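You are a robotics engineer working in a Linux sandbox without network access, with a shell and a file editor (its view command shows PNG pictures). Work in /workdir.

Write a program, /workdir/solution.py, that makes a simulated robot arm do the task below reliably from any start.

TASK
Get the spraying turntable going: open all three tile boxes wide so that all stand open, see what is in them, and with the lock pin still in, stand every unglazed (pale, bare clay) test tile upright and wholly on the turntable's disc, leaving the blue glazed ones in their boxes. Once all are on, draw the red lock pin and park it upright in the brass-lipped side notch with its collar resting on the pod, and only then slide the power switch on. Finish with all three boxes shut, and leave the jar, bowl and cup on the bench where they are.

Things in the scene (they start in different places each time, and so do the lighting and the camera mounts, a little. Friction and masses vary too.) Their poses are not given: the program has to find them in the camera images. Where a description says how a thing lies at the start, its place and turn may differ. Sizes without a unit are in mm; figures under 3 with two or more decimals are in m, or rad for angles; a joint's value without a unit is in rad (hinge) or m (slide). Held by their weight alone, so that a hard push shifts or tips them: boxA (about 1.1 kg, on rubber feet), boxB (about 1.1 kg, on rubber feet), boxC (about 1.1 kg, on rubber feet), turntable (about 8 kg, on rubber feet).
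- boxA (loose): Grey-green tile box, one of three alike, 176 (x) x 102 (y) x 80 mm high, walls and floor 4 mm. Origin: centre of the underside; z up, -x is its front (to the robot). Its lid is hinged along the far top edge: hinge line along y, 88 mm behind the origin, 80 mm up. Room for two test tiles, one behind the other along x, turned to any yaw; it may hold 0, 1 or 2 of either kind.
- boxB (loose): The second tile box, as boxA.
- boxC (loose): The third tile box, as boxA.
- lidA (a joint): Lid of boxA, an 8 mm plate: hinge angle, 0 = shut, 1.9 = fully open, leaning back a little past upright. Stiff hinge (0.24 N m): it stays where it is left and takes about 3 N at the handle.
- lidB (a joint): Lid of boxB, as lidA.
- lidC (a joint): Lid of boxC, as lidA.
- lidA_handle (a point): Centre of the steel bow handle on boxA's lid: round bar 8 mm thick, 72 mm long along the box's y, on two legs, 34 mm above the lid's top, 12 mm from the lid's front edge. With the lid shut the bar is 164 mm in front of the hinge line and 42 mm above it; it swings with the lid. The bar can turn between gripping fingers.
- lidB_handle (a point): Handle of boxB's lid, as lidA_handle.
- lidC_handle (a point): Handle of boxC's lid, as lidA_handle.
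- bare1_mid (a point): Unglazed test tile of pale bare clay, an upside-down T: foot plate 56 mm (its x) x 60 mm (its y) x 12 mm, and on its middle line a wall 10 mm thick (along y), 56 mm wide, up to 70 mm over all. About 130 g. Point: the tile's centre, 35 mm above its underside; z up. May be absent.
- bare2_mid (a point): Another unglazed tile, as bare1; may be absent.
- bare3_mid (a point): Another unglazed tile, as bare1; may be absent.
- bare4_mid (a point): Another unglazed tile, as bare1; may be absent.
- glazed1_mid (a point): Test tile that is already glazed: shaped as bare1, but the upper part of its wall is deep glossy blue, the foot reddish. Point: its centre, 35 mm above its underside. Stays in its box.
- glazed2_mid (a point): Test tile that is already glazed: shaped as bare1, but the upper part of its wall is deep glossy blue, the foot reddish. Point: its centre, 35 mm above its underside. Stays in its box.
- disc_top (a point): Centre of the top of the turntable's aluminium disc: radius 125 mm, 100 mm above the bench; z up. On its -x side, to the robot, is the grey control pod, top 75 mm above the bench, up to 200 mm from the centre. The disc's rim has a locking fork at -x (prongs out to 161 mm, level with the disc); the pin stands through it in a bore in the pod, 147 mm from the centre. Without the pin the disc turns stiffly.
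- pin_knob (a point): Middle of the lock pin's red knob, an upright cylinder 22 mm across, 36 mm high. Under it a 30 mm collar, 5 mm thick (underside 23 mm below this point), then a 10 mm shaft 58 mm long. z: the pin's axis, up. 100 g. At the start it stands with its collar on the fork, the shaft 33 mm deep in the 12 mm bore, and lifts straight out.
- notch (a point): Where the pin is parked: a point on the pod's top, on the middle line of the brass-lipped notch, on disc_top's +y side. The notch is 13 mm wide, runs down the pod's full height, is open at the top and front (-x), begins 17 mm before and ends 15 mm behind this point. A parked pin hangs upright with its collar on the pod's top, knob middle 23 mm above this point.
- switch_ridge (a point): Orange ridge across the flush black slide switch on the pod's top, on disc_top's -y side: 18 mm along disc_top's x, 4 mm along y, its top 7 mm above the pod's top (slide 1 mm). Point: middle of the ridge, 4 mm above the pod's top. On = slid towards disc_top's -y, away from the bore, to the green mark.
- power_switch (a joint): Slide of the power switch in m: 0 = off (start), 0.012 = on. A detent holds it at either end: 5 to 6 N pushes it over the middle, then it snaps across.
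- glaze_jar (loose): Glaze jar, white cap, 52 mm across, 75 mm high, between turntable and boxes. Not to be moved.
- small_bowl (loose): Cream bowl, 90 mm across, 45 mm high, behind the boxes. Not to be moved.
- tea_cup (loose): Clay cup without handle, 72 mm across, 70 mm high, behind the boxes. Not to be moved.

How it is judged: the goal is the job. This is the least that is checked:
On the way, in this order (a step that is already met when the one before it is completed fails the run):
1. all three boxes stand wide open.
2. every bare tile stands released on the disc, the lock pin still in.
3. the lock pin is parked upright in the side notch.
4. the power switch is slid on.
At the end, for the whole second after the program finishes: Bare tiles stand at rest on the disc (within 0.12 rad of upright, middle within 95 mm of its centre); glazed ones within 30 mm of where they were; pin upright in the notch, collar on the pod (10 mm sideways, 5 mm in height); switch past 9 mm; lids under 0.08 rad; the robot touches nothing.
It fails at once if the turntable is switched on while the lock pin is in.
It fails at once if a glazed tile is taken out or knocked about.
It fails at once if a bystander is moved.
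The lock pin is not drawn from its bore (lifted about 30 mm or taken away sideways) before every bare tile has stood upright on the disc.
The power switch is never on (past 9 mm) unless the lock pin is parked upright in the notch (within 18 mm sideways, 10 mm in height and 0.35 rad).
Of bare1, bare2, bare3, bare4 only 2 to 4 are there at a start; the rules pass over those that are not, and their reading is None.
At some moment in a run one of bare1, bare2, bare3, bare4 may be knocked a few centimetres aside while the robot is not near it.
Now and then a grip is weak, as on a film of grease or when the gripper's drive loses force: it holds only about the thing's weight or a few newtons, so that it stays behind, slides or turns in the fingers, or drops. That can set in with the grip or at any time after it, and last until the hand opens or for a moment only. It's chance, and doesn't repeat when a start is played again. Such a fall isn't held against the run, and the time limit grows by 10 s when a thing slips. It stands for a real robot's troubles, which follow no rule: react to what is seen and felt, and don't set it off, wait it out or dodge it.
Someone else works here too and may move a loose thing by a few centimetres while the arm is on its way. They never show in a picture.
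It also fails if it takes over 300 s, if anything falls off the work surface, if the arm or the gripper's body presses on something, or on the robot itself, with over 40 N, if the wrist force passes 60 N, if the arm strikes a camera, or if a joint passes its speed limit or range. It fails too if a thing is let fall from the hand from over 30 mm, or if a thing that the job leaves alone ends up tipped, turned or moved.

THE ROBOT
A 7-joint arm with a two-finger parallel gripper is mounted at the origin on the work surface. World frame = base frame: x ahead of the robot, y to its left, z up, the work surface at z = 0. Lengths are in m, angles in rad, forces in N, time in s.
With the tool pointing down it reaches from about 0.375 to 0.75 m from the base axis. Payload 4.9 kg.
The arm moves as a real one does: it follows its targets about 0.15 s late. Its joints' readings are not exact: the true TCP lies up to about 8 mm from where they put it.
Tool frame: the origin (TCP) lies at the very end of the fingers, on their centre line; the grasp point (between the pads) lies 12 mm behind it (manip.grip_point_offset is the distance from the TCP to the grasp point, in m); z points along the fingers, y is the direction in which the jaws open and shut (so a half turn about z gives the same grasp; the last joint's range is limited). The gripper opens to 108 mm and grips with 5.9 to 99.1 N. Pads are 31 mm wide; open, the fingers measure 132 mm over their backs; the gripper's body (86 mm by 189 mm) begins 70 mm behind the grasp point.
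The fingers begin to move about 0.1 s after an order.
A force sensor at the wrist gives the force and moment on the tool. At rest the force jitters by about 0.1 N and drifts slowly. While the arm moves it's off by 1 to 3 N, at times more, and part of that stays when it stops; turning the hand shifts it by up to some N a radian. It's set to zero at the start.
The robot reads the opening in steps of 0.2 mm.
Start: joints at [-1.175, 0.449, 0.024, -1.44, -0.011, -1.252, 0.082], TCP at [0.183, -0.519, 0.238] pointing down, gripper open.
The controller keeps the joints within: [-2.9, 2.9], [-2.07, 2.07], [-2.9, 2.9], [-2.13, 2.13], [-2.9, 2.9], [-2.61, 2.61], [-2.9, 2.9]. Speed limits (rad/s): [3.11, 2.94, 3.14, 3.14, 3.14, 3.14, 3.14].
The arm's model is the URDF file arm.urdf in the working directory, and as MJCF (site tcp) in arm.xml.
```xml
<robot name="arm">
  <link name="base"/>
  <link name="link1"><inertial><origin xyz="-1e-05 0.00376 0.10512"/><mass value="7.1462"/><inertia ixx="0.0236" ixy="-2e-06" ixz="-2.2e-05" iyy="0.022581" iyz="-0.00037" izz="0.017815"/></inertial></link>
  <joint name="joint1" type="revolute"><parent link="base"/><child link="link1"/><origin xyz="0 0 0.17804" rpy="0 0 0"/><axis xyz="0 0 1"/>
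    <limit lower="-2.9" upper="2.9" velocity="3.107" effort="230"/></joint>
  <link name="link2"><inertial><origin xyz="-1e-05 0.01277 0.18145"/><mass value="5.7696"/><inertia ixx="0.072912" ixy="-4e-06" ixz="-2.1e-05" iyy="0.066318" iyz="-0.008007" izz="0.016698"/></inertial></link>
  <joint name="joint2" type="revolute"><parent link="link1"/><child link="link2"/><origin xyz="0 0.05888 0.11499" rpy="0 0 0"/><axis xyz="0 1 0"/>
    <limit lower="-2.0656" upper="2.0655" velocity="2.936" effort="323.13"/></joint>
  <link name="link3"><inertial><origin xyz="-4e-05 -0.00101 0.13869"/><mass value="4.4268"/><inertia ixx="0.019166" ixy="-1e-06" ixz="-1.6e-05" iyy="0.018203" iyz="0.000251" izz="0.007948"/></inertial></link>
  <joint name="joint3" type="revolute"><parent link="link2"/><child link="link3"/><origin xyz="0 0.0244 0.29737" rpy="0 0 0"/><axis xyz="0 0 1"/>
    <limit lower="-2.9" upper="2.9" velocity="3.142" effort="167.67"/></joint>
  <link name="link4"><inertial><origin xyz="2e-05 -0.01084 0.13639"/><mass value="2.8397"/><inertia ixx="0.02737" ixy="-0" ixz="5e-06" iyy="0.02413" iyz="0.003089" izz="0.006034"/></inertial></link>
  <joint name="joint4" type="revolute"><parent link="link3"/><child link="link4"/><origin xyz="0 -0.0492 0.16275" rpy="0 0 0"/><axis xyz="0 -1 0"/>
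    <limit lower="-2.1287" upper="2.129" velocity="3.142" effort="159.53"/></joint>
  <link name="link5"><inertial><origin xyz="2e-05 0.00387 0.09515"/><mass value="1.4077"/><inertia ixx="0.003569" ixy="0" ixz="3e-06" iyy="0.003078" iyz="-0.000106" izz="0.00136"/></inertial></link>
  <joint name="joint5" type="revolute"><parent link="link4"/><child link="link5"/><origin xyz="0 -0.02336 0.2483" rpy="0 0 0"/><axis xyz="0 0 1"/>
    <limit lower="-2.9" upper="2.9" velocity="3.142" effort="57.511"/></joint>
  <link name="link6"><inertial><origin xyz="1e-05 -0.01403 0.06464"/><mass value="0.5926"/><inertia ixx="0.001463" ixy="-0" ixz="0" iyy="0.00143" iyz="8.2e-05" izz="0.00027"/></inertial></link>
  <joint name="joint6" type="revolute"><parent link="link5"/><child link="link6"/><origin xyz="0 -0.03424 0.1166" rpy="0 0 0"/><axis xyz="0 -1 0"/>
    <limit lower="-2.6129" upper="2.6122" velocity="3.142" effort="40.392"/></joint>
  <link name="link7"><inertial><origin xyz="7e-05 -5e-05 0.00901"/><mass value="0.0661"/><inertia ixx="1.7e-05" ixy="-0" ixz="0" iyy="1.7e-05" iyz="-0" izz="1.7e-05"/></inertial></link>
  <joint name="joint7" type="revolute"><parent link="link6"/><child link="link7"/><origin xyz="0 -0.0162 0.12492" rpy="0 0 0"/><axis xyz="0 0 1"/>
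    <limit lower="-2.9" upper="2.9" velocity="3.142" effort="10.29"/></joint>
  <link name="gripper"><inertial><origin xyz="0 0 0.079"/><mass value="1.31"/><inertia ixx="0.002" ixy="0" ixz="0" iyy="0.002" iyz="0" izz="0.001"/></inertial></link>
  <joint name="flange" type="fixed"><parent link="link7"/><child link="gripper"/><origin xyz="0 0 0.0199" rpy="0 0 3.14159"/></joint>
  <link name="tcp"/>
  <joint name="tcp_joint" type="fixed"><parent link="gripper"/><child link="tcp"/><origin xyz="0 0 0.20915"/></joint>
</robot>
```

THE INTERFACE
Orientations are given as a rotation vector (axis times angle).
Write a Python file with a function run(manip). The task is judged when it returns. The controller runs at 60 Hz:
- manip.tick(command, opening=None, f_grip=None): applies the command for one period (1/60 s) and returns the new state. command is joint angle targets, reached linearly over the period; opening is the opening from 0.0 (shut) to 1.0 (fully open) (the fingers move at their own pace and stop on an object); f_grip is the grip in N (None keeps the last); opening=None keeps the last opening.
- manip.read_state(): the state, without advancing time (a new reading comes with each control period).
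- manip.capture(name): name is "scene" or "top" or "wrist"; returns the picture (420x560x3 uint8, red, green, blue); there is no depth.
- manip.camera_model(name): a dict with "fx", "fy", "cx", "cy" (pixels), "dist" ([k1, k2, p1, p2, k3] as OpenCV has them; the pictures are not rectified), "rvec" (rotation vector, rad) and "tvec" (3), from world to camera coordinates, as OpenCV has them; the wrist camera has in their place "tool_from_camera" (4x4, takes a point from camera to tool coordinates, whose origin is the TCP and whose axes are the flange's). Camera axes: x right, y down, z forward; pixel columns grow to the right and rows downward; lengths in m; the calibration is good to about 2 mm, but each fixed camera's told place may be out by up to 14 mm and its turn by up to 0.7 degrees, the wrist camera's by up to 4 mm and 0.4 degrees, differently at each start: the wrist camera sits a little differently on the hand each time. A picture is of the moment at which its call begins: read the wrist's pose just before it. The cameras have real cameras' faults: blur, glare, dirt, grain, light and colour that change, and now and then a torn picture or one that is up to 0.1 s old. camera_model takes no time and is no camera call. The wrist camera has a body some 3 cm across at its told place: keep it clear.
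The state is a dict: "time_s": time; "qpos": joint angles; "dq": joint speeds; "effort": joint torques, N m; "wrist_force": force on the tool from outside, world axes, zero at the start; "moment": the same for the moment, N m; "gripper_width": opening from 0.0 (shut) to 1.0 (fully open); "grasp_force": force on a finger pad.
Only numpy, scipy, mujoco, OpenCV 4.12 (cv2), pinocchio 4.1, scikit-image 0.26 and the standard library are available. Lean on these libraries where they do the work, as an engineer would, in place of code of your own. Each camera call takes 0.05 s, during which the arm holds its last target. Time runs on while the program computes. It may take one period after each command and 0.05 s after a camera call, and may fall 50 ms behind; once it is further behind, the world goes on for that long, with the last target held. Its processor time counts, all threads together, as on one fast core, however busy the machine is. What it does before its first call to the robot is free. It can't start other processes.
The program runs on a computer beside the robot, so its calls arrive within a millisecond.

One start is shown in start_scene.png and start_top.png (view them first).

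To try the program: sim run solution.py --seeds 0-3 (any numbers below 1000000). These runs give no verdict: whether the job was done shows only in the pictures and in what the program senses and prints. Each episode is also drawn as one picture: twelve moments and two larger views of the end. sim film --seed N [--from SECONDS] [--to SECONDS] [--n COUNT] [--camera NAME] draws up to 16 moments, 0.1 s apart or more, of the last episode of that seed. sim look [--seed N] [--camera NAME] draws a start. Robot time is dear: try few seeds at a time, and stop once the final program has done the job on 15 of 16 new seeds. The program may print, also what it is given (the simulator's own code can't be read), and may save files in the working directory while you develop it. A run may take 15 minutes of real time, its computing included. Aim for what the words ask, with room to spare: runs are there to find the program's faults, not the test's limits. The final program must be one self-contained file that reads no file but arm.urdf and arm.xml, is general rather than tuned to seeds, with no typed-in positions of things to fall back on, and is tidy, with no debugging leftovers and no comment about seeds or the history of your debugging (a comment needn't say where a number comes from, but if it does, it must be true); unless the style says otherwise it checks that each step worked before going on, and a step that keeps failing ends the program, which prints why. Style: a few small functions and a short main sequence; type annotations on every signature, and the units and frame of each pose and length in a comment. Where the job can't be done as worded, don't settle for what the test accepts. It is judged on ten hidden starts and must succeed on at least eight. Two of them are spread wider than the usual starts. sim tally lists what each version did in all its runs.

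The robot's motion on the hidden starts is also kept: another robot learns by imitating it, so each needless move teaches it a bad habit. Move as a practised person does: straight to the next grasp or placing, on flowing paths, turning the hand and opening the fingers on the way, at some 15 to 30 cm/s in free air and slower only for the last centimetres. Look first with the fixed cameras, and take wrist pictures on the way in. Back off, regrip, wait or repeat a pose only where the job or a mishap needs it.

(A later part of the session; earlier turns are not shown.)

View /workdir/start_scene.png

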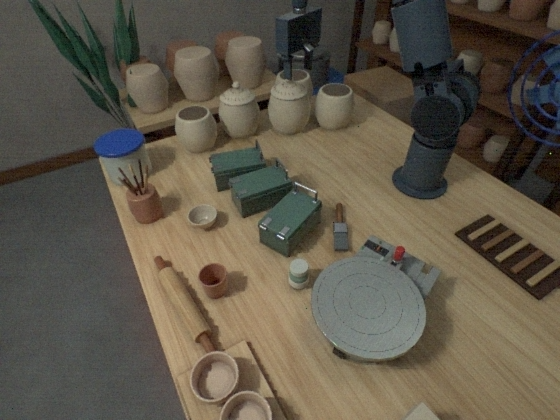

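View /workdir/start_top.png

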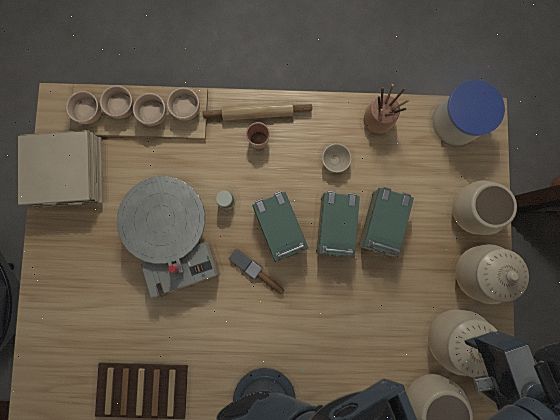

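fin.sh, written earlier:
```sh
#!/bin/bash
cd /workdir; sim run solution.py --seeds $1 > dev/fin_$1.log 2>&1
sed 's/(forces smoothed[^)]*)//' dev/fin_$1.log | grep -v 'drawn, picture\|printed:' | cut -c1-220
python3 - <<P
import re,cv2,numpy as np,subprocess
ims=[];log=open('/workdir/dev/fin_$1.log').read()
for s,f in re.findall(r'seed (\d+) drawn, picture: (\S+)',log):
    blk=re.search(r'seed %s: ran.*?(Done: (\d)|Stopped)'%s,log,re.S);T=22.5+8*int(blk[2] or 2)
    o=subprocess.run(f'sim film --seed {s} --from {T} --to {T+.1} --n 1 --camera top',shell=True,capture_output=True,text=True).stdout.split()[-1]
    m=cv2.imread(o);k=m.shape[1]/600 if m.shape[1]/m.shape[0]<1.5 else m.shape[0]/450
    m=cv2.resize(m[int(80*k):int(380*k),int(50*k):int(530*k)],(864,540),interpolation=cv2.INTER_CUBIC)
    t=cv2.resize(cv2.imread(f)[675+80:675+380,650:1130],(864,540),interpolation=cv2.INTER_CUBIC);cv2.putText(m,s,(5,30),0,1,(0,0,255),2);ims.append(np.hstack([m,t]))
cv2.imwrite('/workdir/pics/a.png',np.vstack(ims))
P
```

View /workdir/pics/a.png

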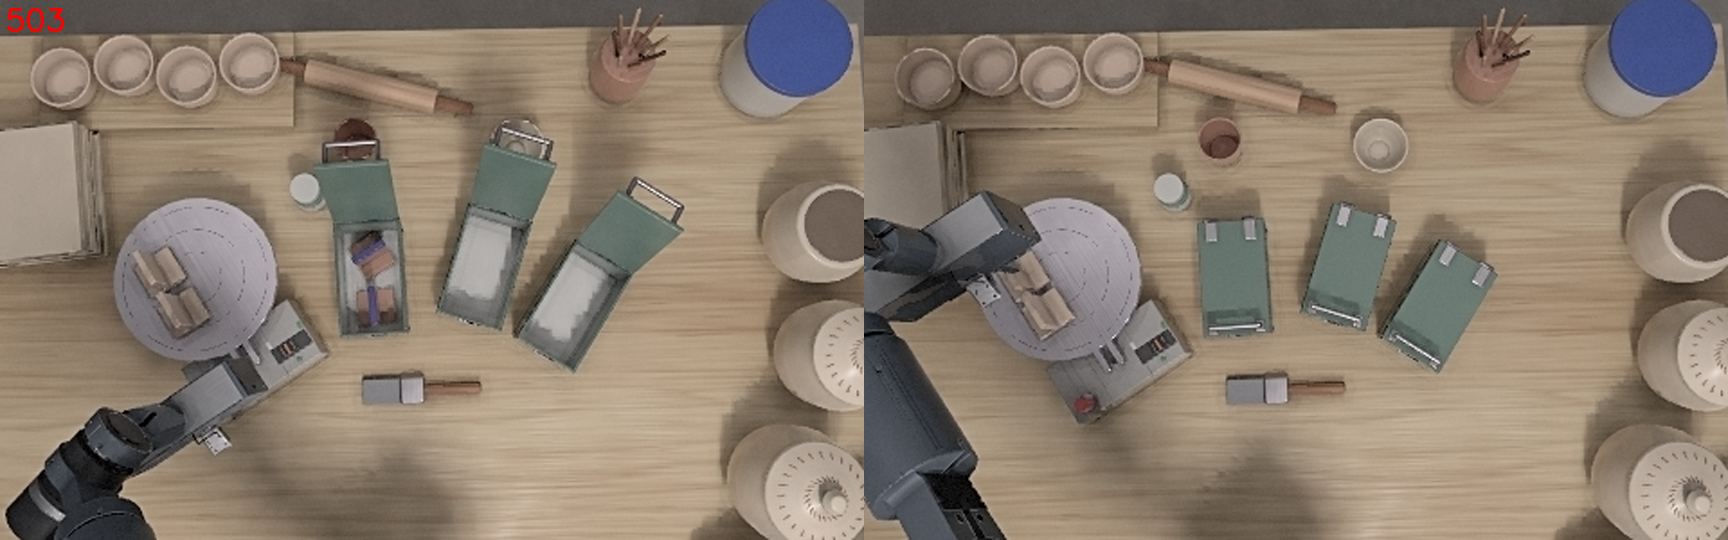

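```bash
cd /workdir; md5sum solution.py; dev/fin.sh 600-603
```

View /workdir/pics/a.png

```text
6867360ade4c4a84081ccf0226eb0503  solution.py
seed 600: ran (62.46 s, 0.06 s of it while the program computed)
  peaks : {'wrist_N': 14.78, 'joint_speed': 0.59}; upsets: ['bare4 knocked at 15.7 s']
    Done: 2 tiles stand on the disc.
seed 601: ran (76.8 s, 0.05 s of it while the program computed)
  peaks : {'wrist_N': 16.23, 'joint_speed': 0.5}; upsets: ['bare2 knocked at 45.0 s']
    Done: 4 tiles stand on the disc.
seed 602: ran (61.32 s, 0.05 s of it while the program computed)
  peaks : {'wrist_N': 15.67, 'joint_speed': 0.51}
    Done: 2 tiles stand on the disc.
seed 603: ran (80.73 s)
  peaks : {'wrist_N': 15.36, 'joint_speed': 0.51}
    36.0 s, loading a tile: it slipped out of the fingers
    Done: 4 tiles stand on the disc.
4 run
```

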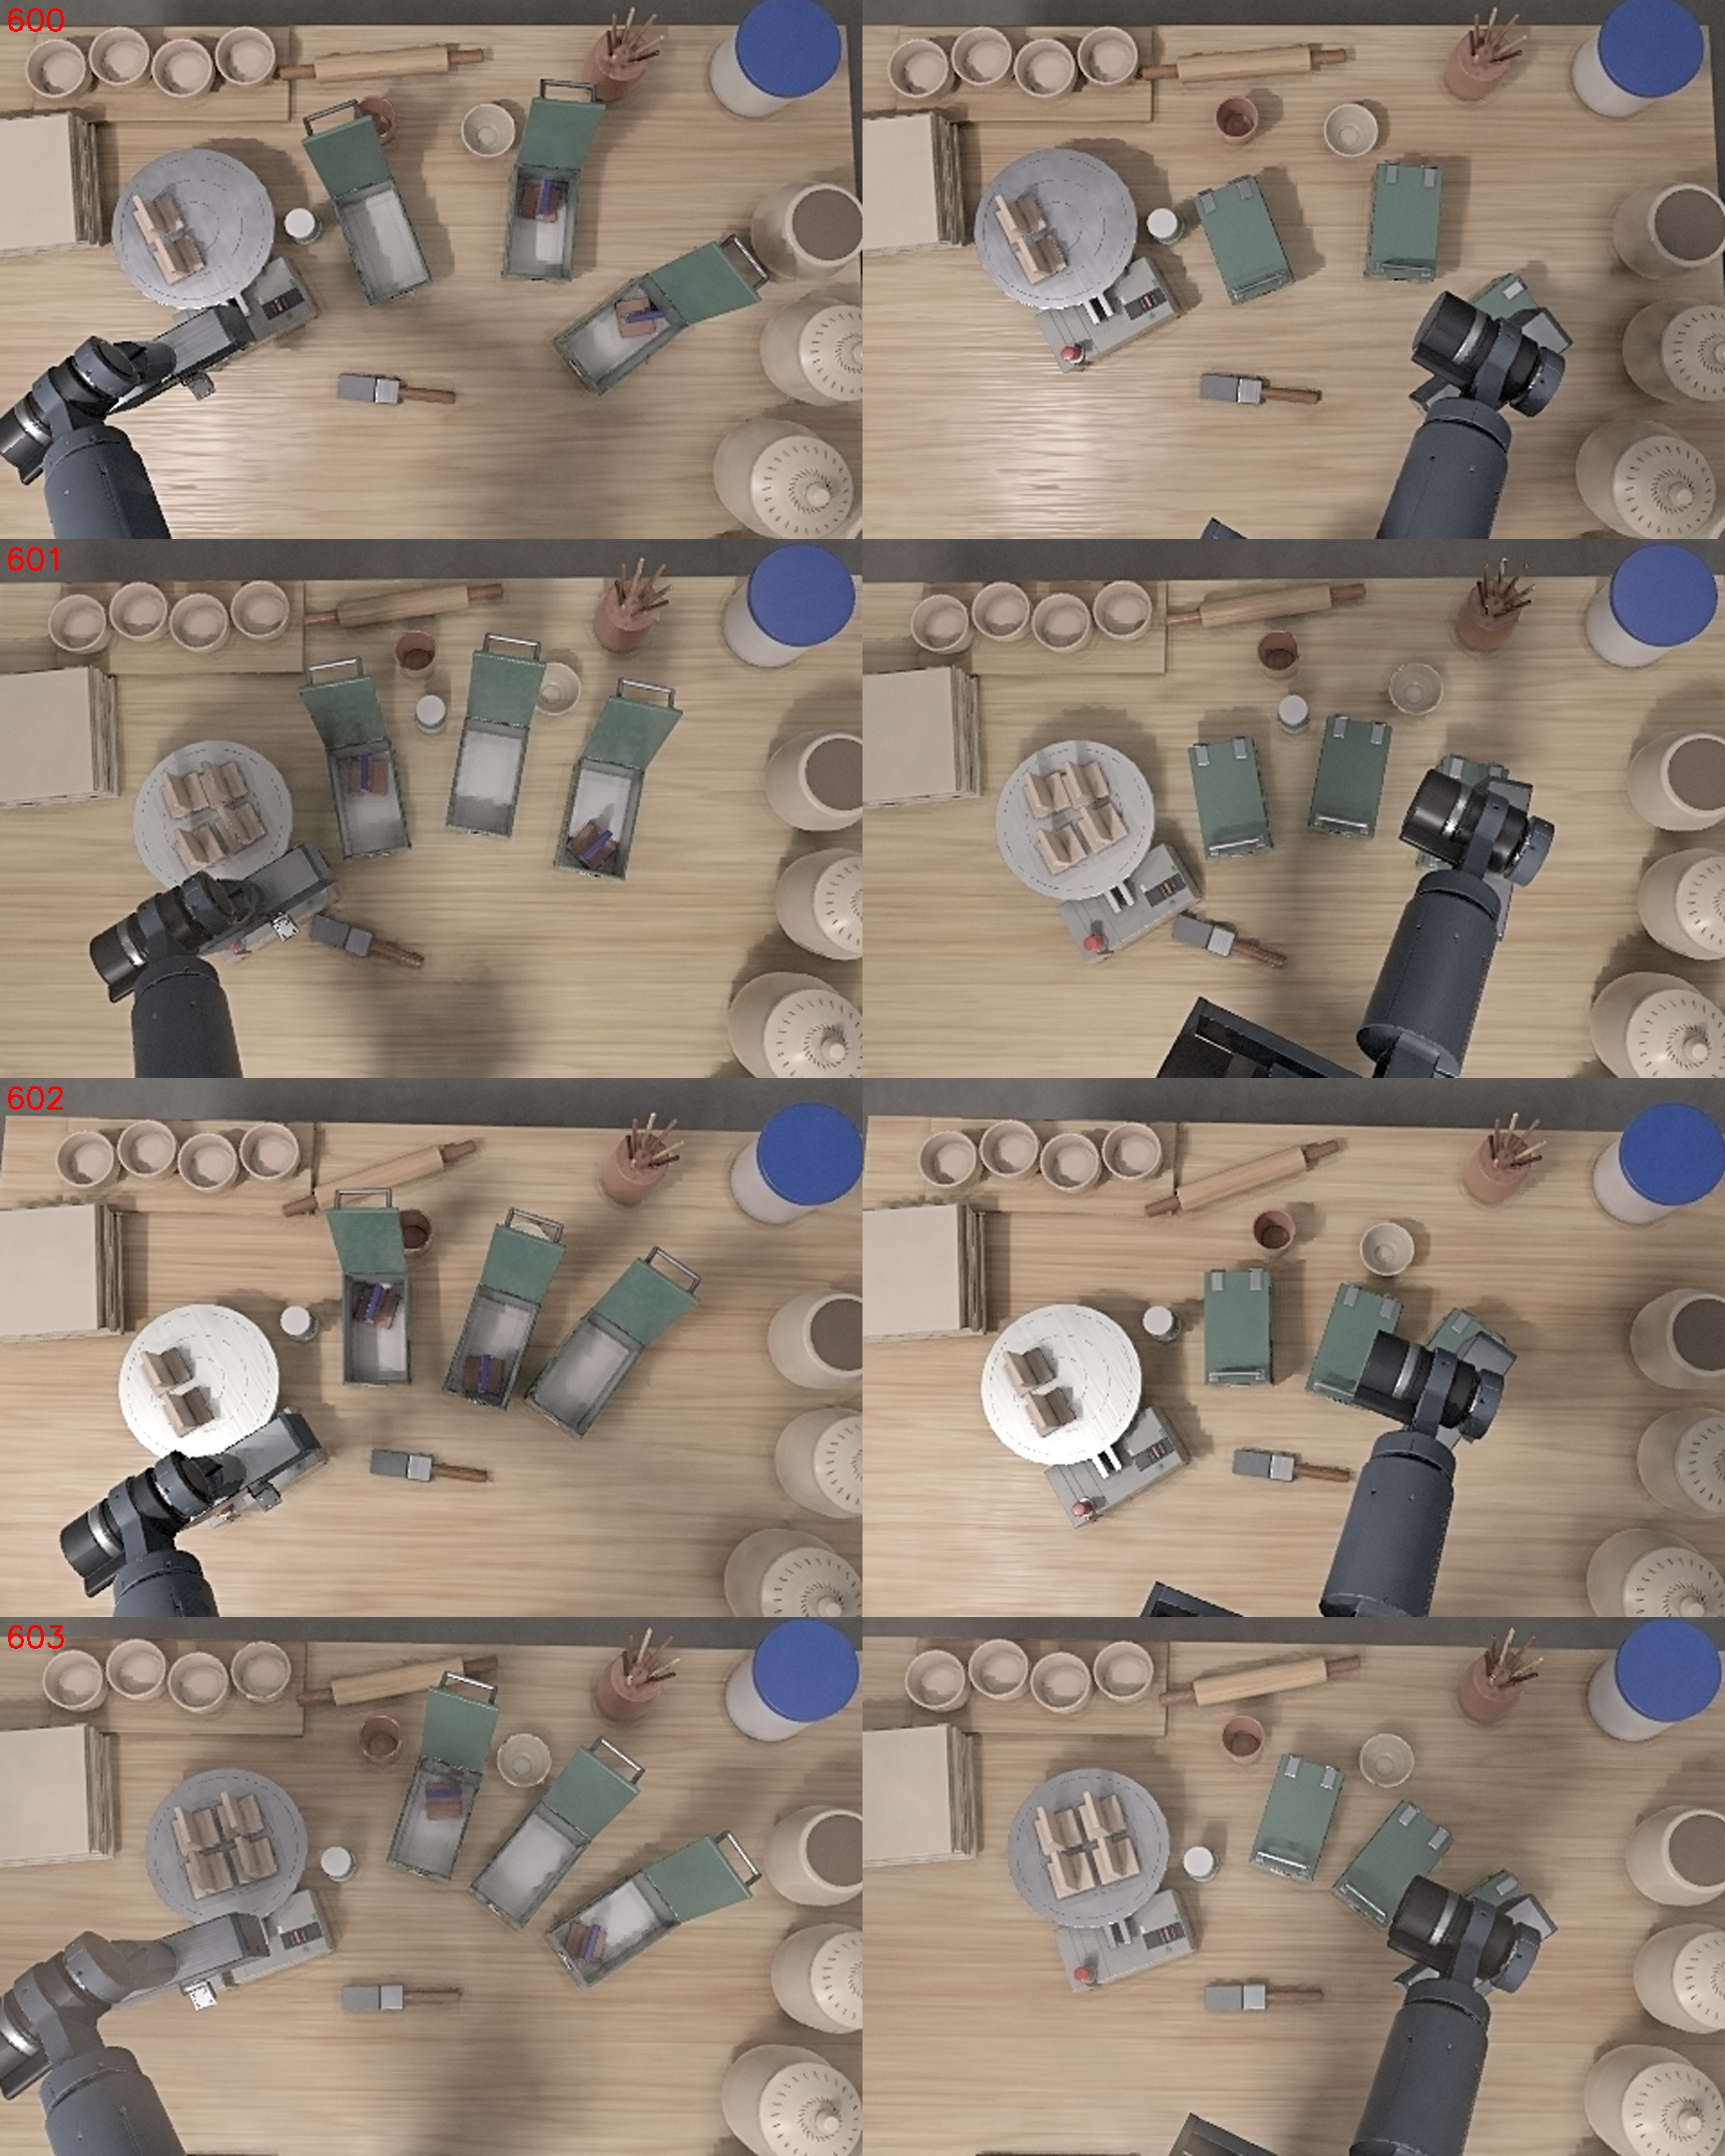

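```bash
cd /workdir; dev/fin.sh 604-607
```

View /workdir/pics/a.png

```text
seed 604: ran (91.61 s, 0.06 s of it while the program computed)
  peaks : {'wrist_N': 16.19, 'joint_speed': 0.49}; upsets: ['bare1 knocked at 46.6 s']
    54.4 s, parking the pin: a tile has been knocked towards the rim
    Done: 4 tiles stand on the disc.
seed 605: ran (79.81 s, 0.11 s of it while the program computed)
  peaks : {'wrist_N': 14.74, 'joint_speed': 0.49}
    Done: 4 tiles stand on the disc.
seed 606: ran (60.8 s, 0.08 s of it while the program computed)
  peaks : {'wrist_N': 16.33, 'joint_speed': 0.5}; upsets: ['bare2 knocked at 59.5 s']
    Done: 2 tiles stand on the disc.
seed 607: ran (63.7 s, 0.05 s of it while the program computed)
  peaks : {'wrist_N': 14.69, 'joint_speed': 0.5}
    35.4 s, parking the pin: it slipped out of the fingers
    Done: 2 tiles stand on the disc.
4 run
```

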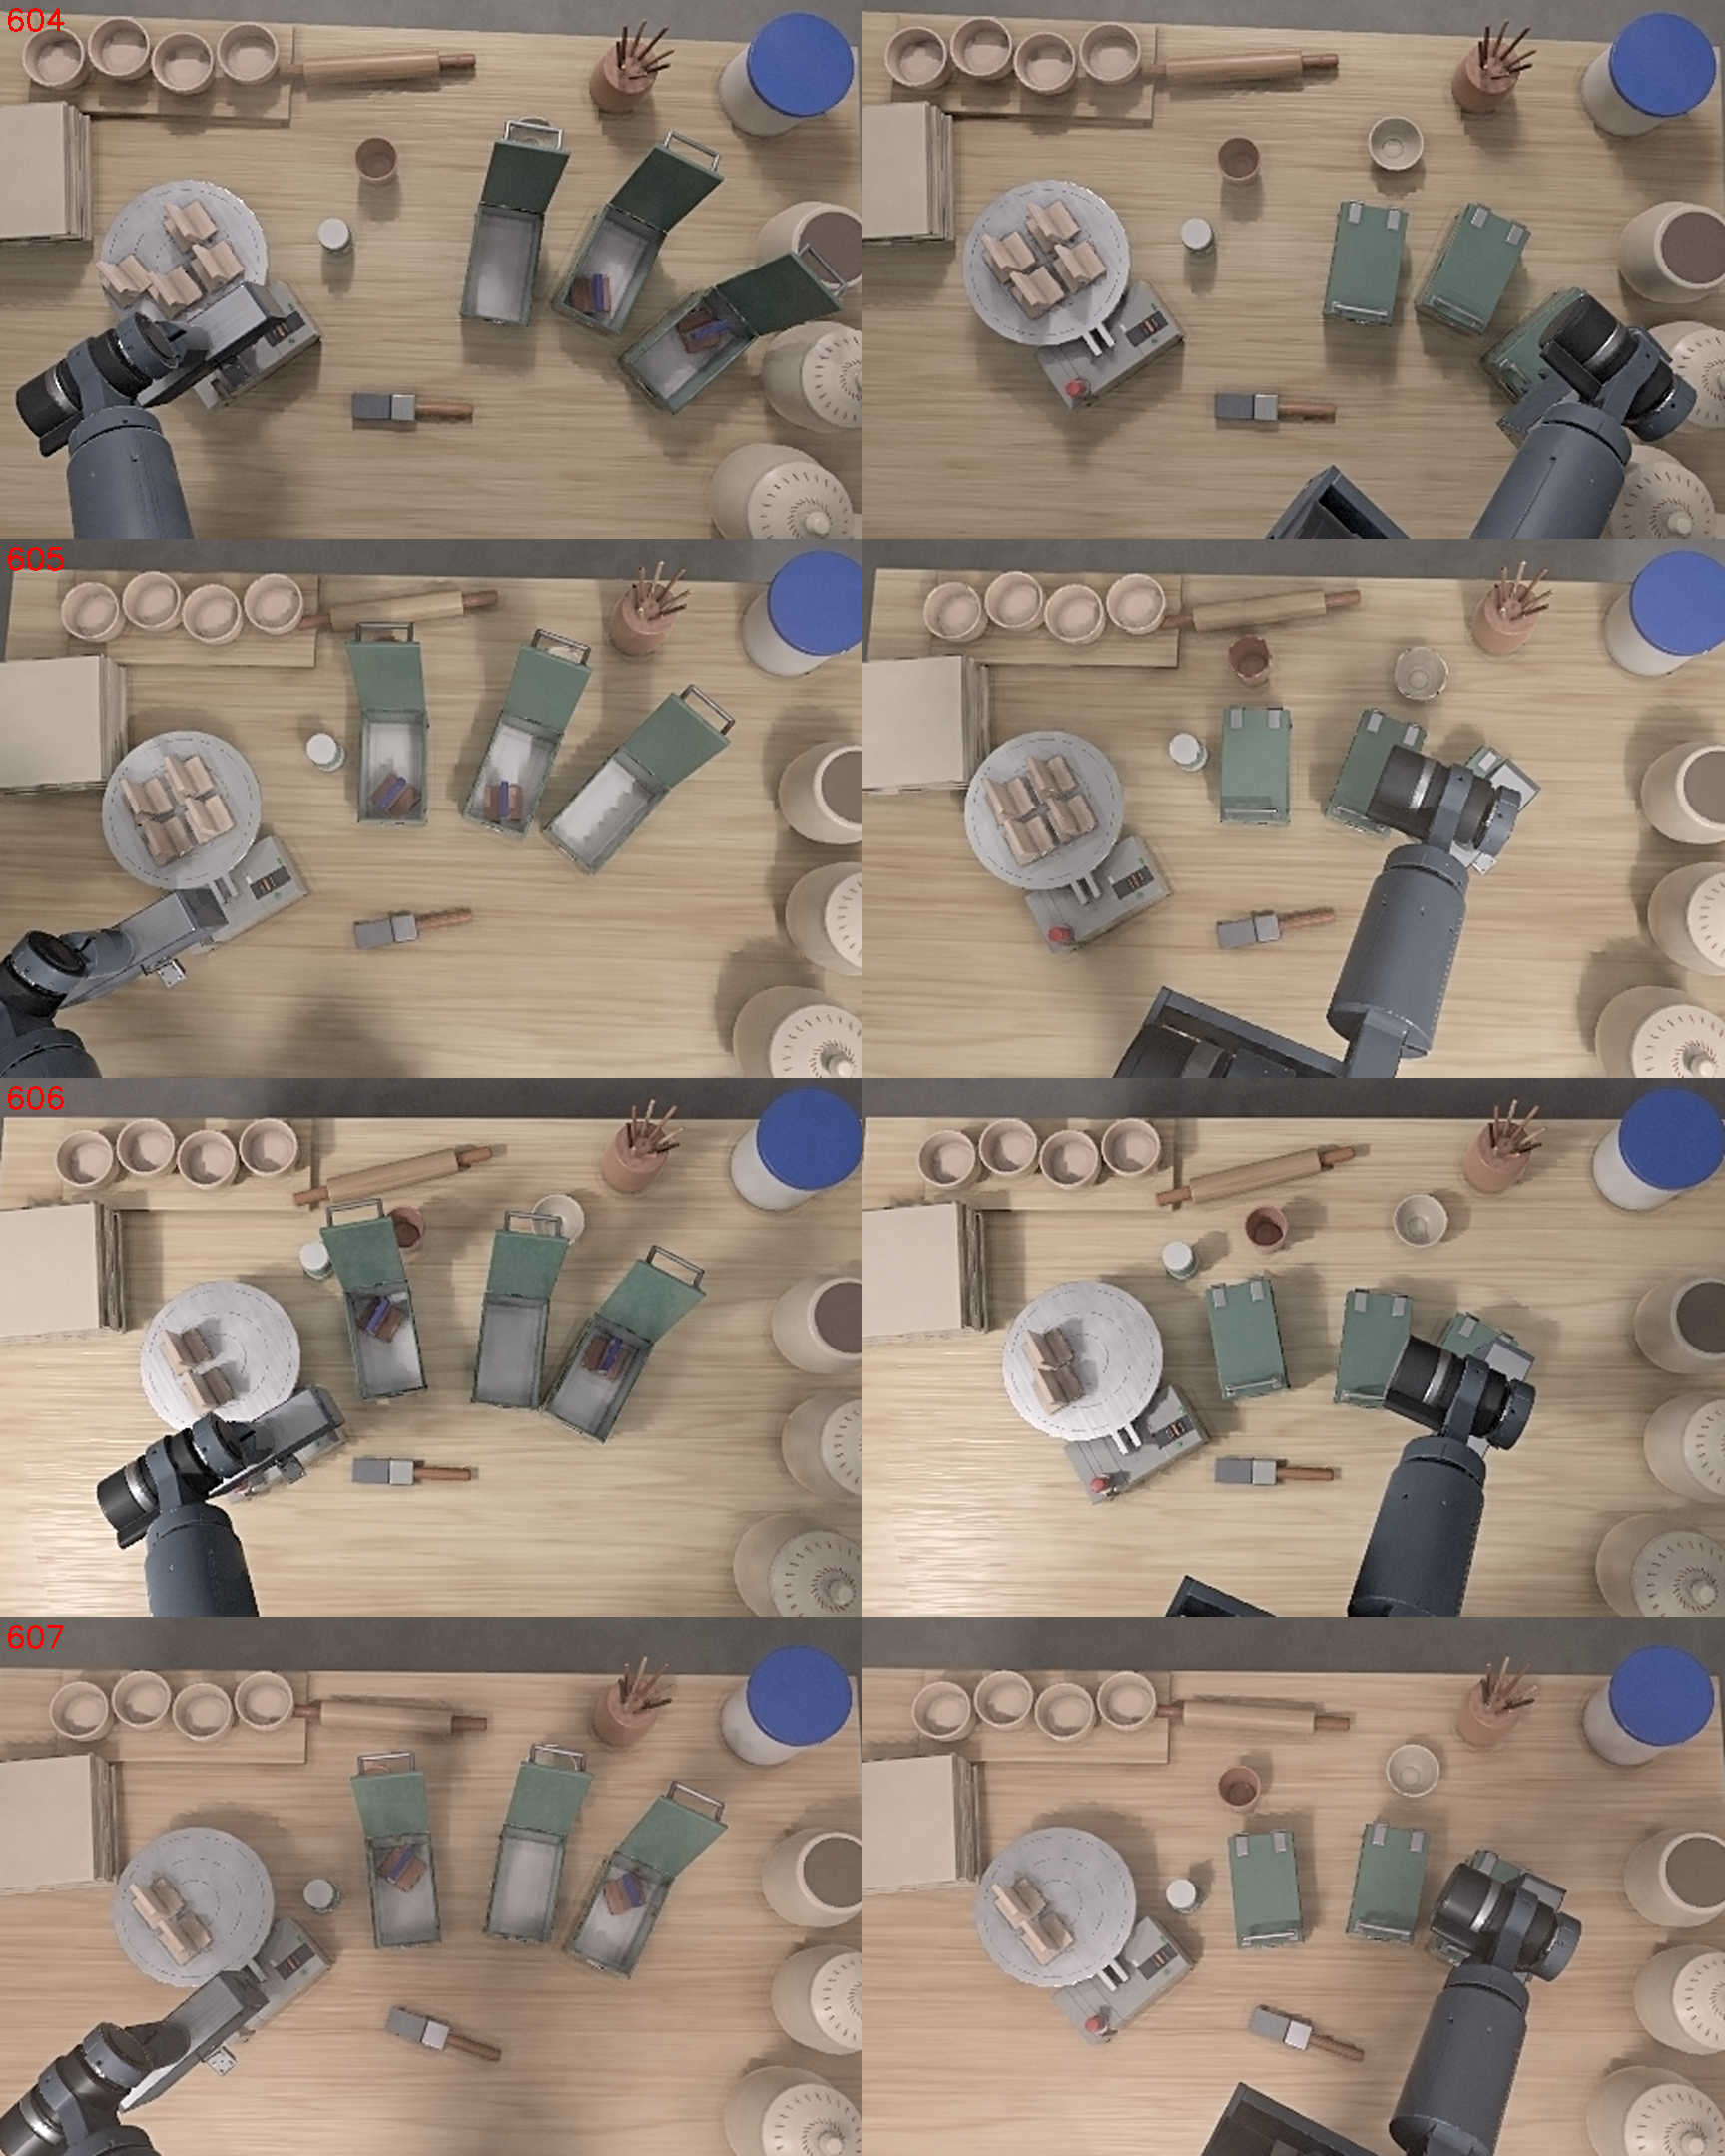

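```bash
cd /workdir; dev/fin.sh 608-611
```

View /workdir/pics/a.png

```text
seed 608: ran (66.82 s, 0.08 s of it while the program computed)
  peaks : {'wrist_N': 17.47, 'joint_speed': 0.56}
    21.4 s, loading a tile: it slipped out of the fingers
    Done: 2 tiles stand on the disc.
seed 609: ran (78.78 s, 0.08 s of it while the program computed)
  peaks : {'wrist_N': 16.05, 'joint_speed': 0.54}; upsets: ['bare1 knocked at 33.0 s']
    Done: 4 tiles stand on the disc.
seed 610: ran (75.72 s, 0.08 s of it while the program computed)
  peaks : {'wrist_N': 16.17, 'joint_speed': 0.53}
    Done: 3 tiles stand on the disc.
seed 611: ran (79.63 s)
  peaks : {'wrist_N': 15.22, 'joint_speed': 0.52}; upsets: ['bare4 knocked at 41.8 s']
    Done: 4 tiles stand on the disc.
4 run
```

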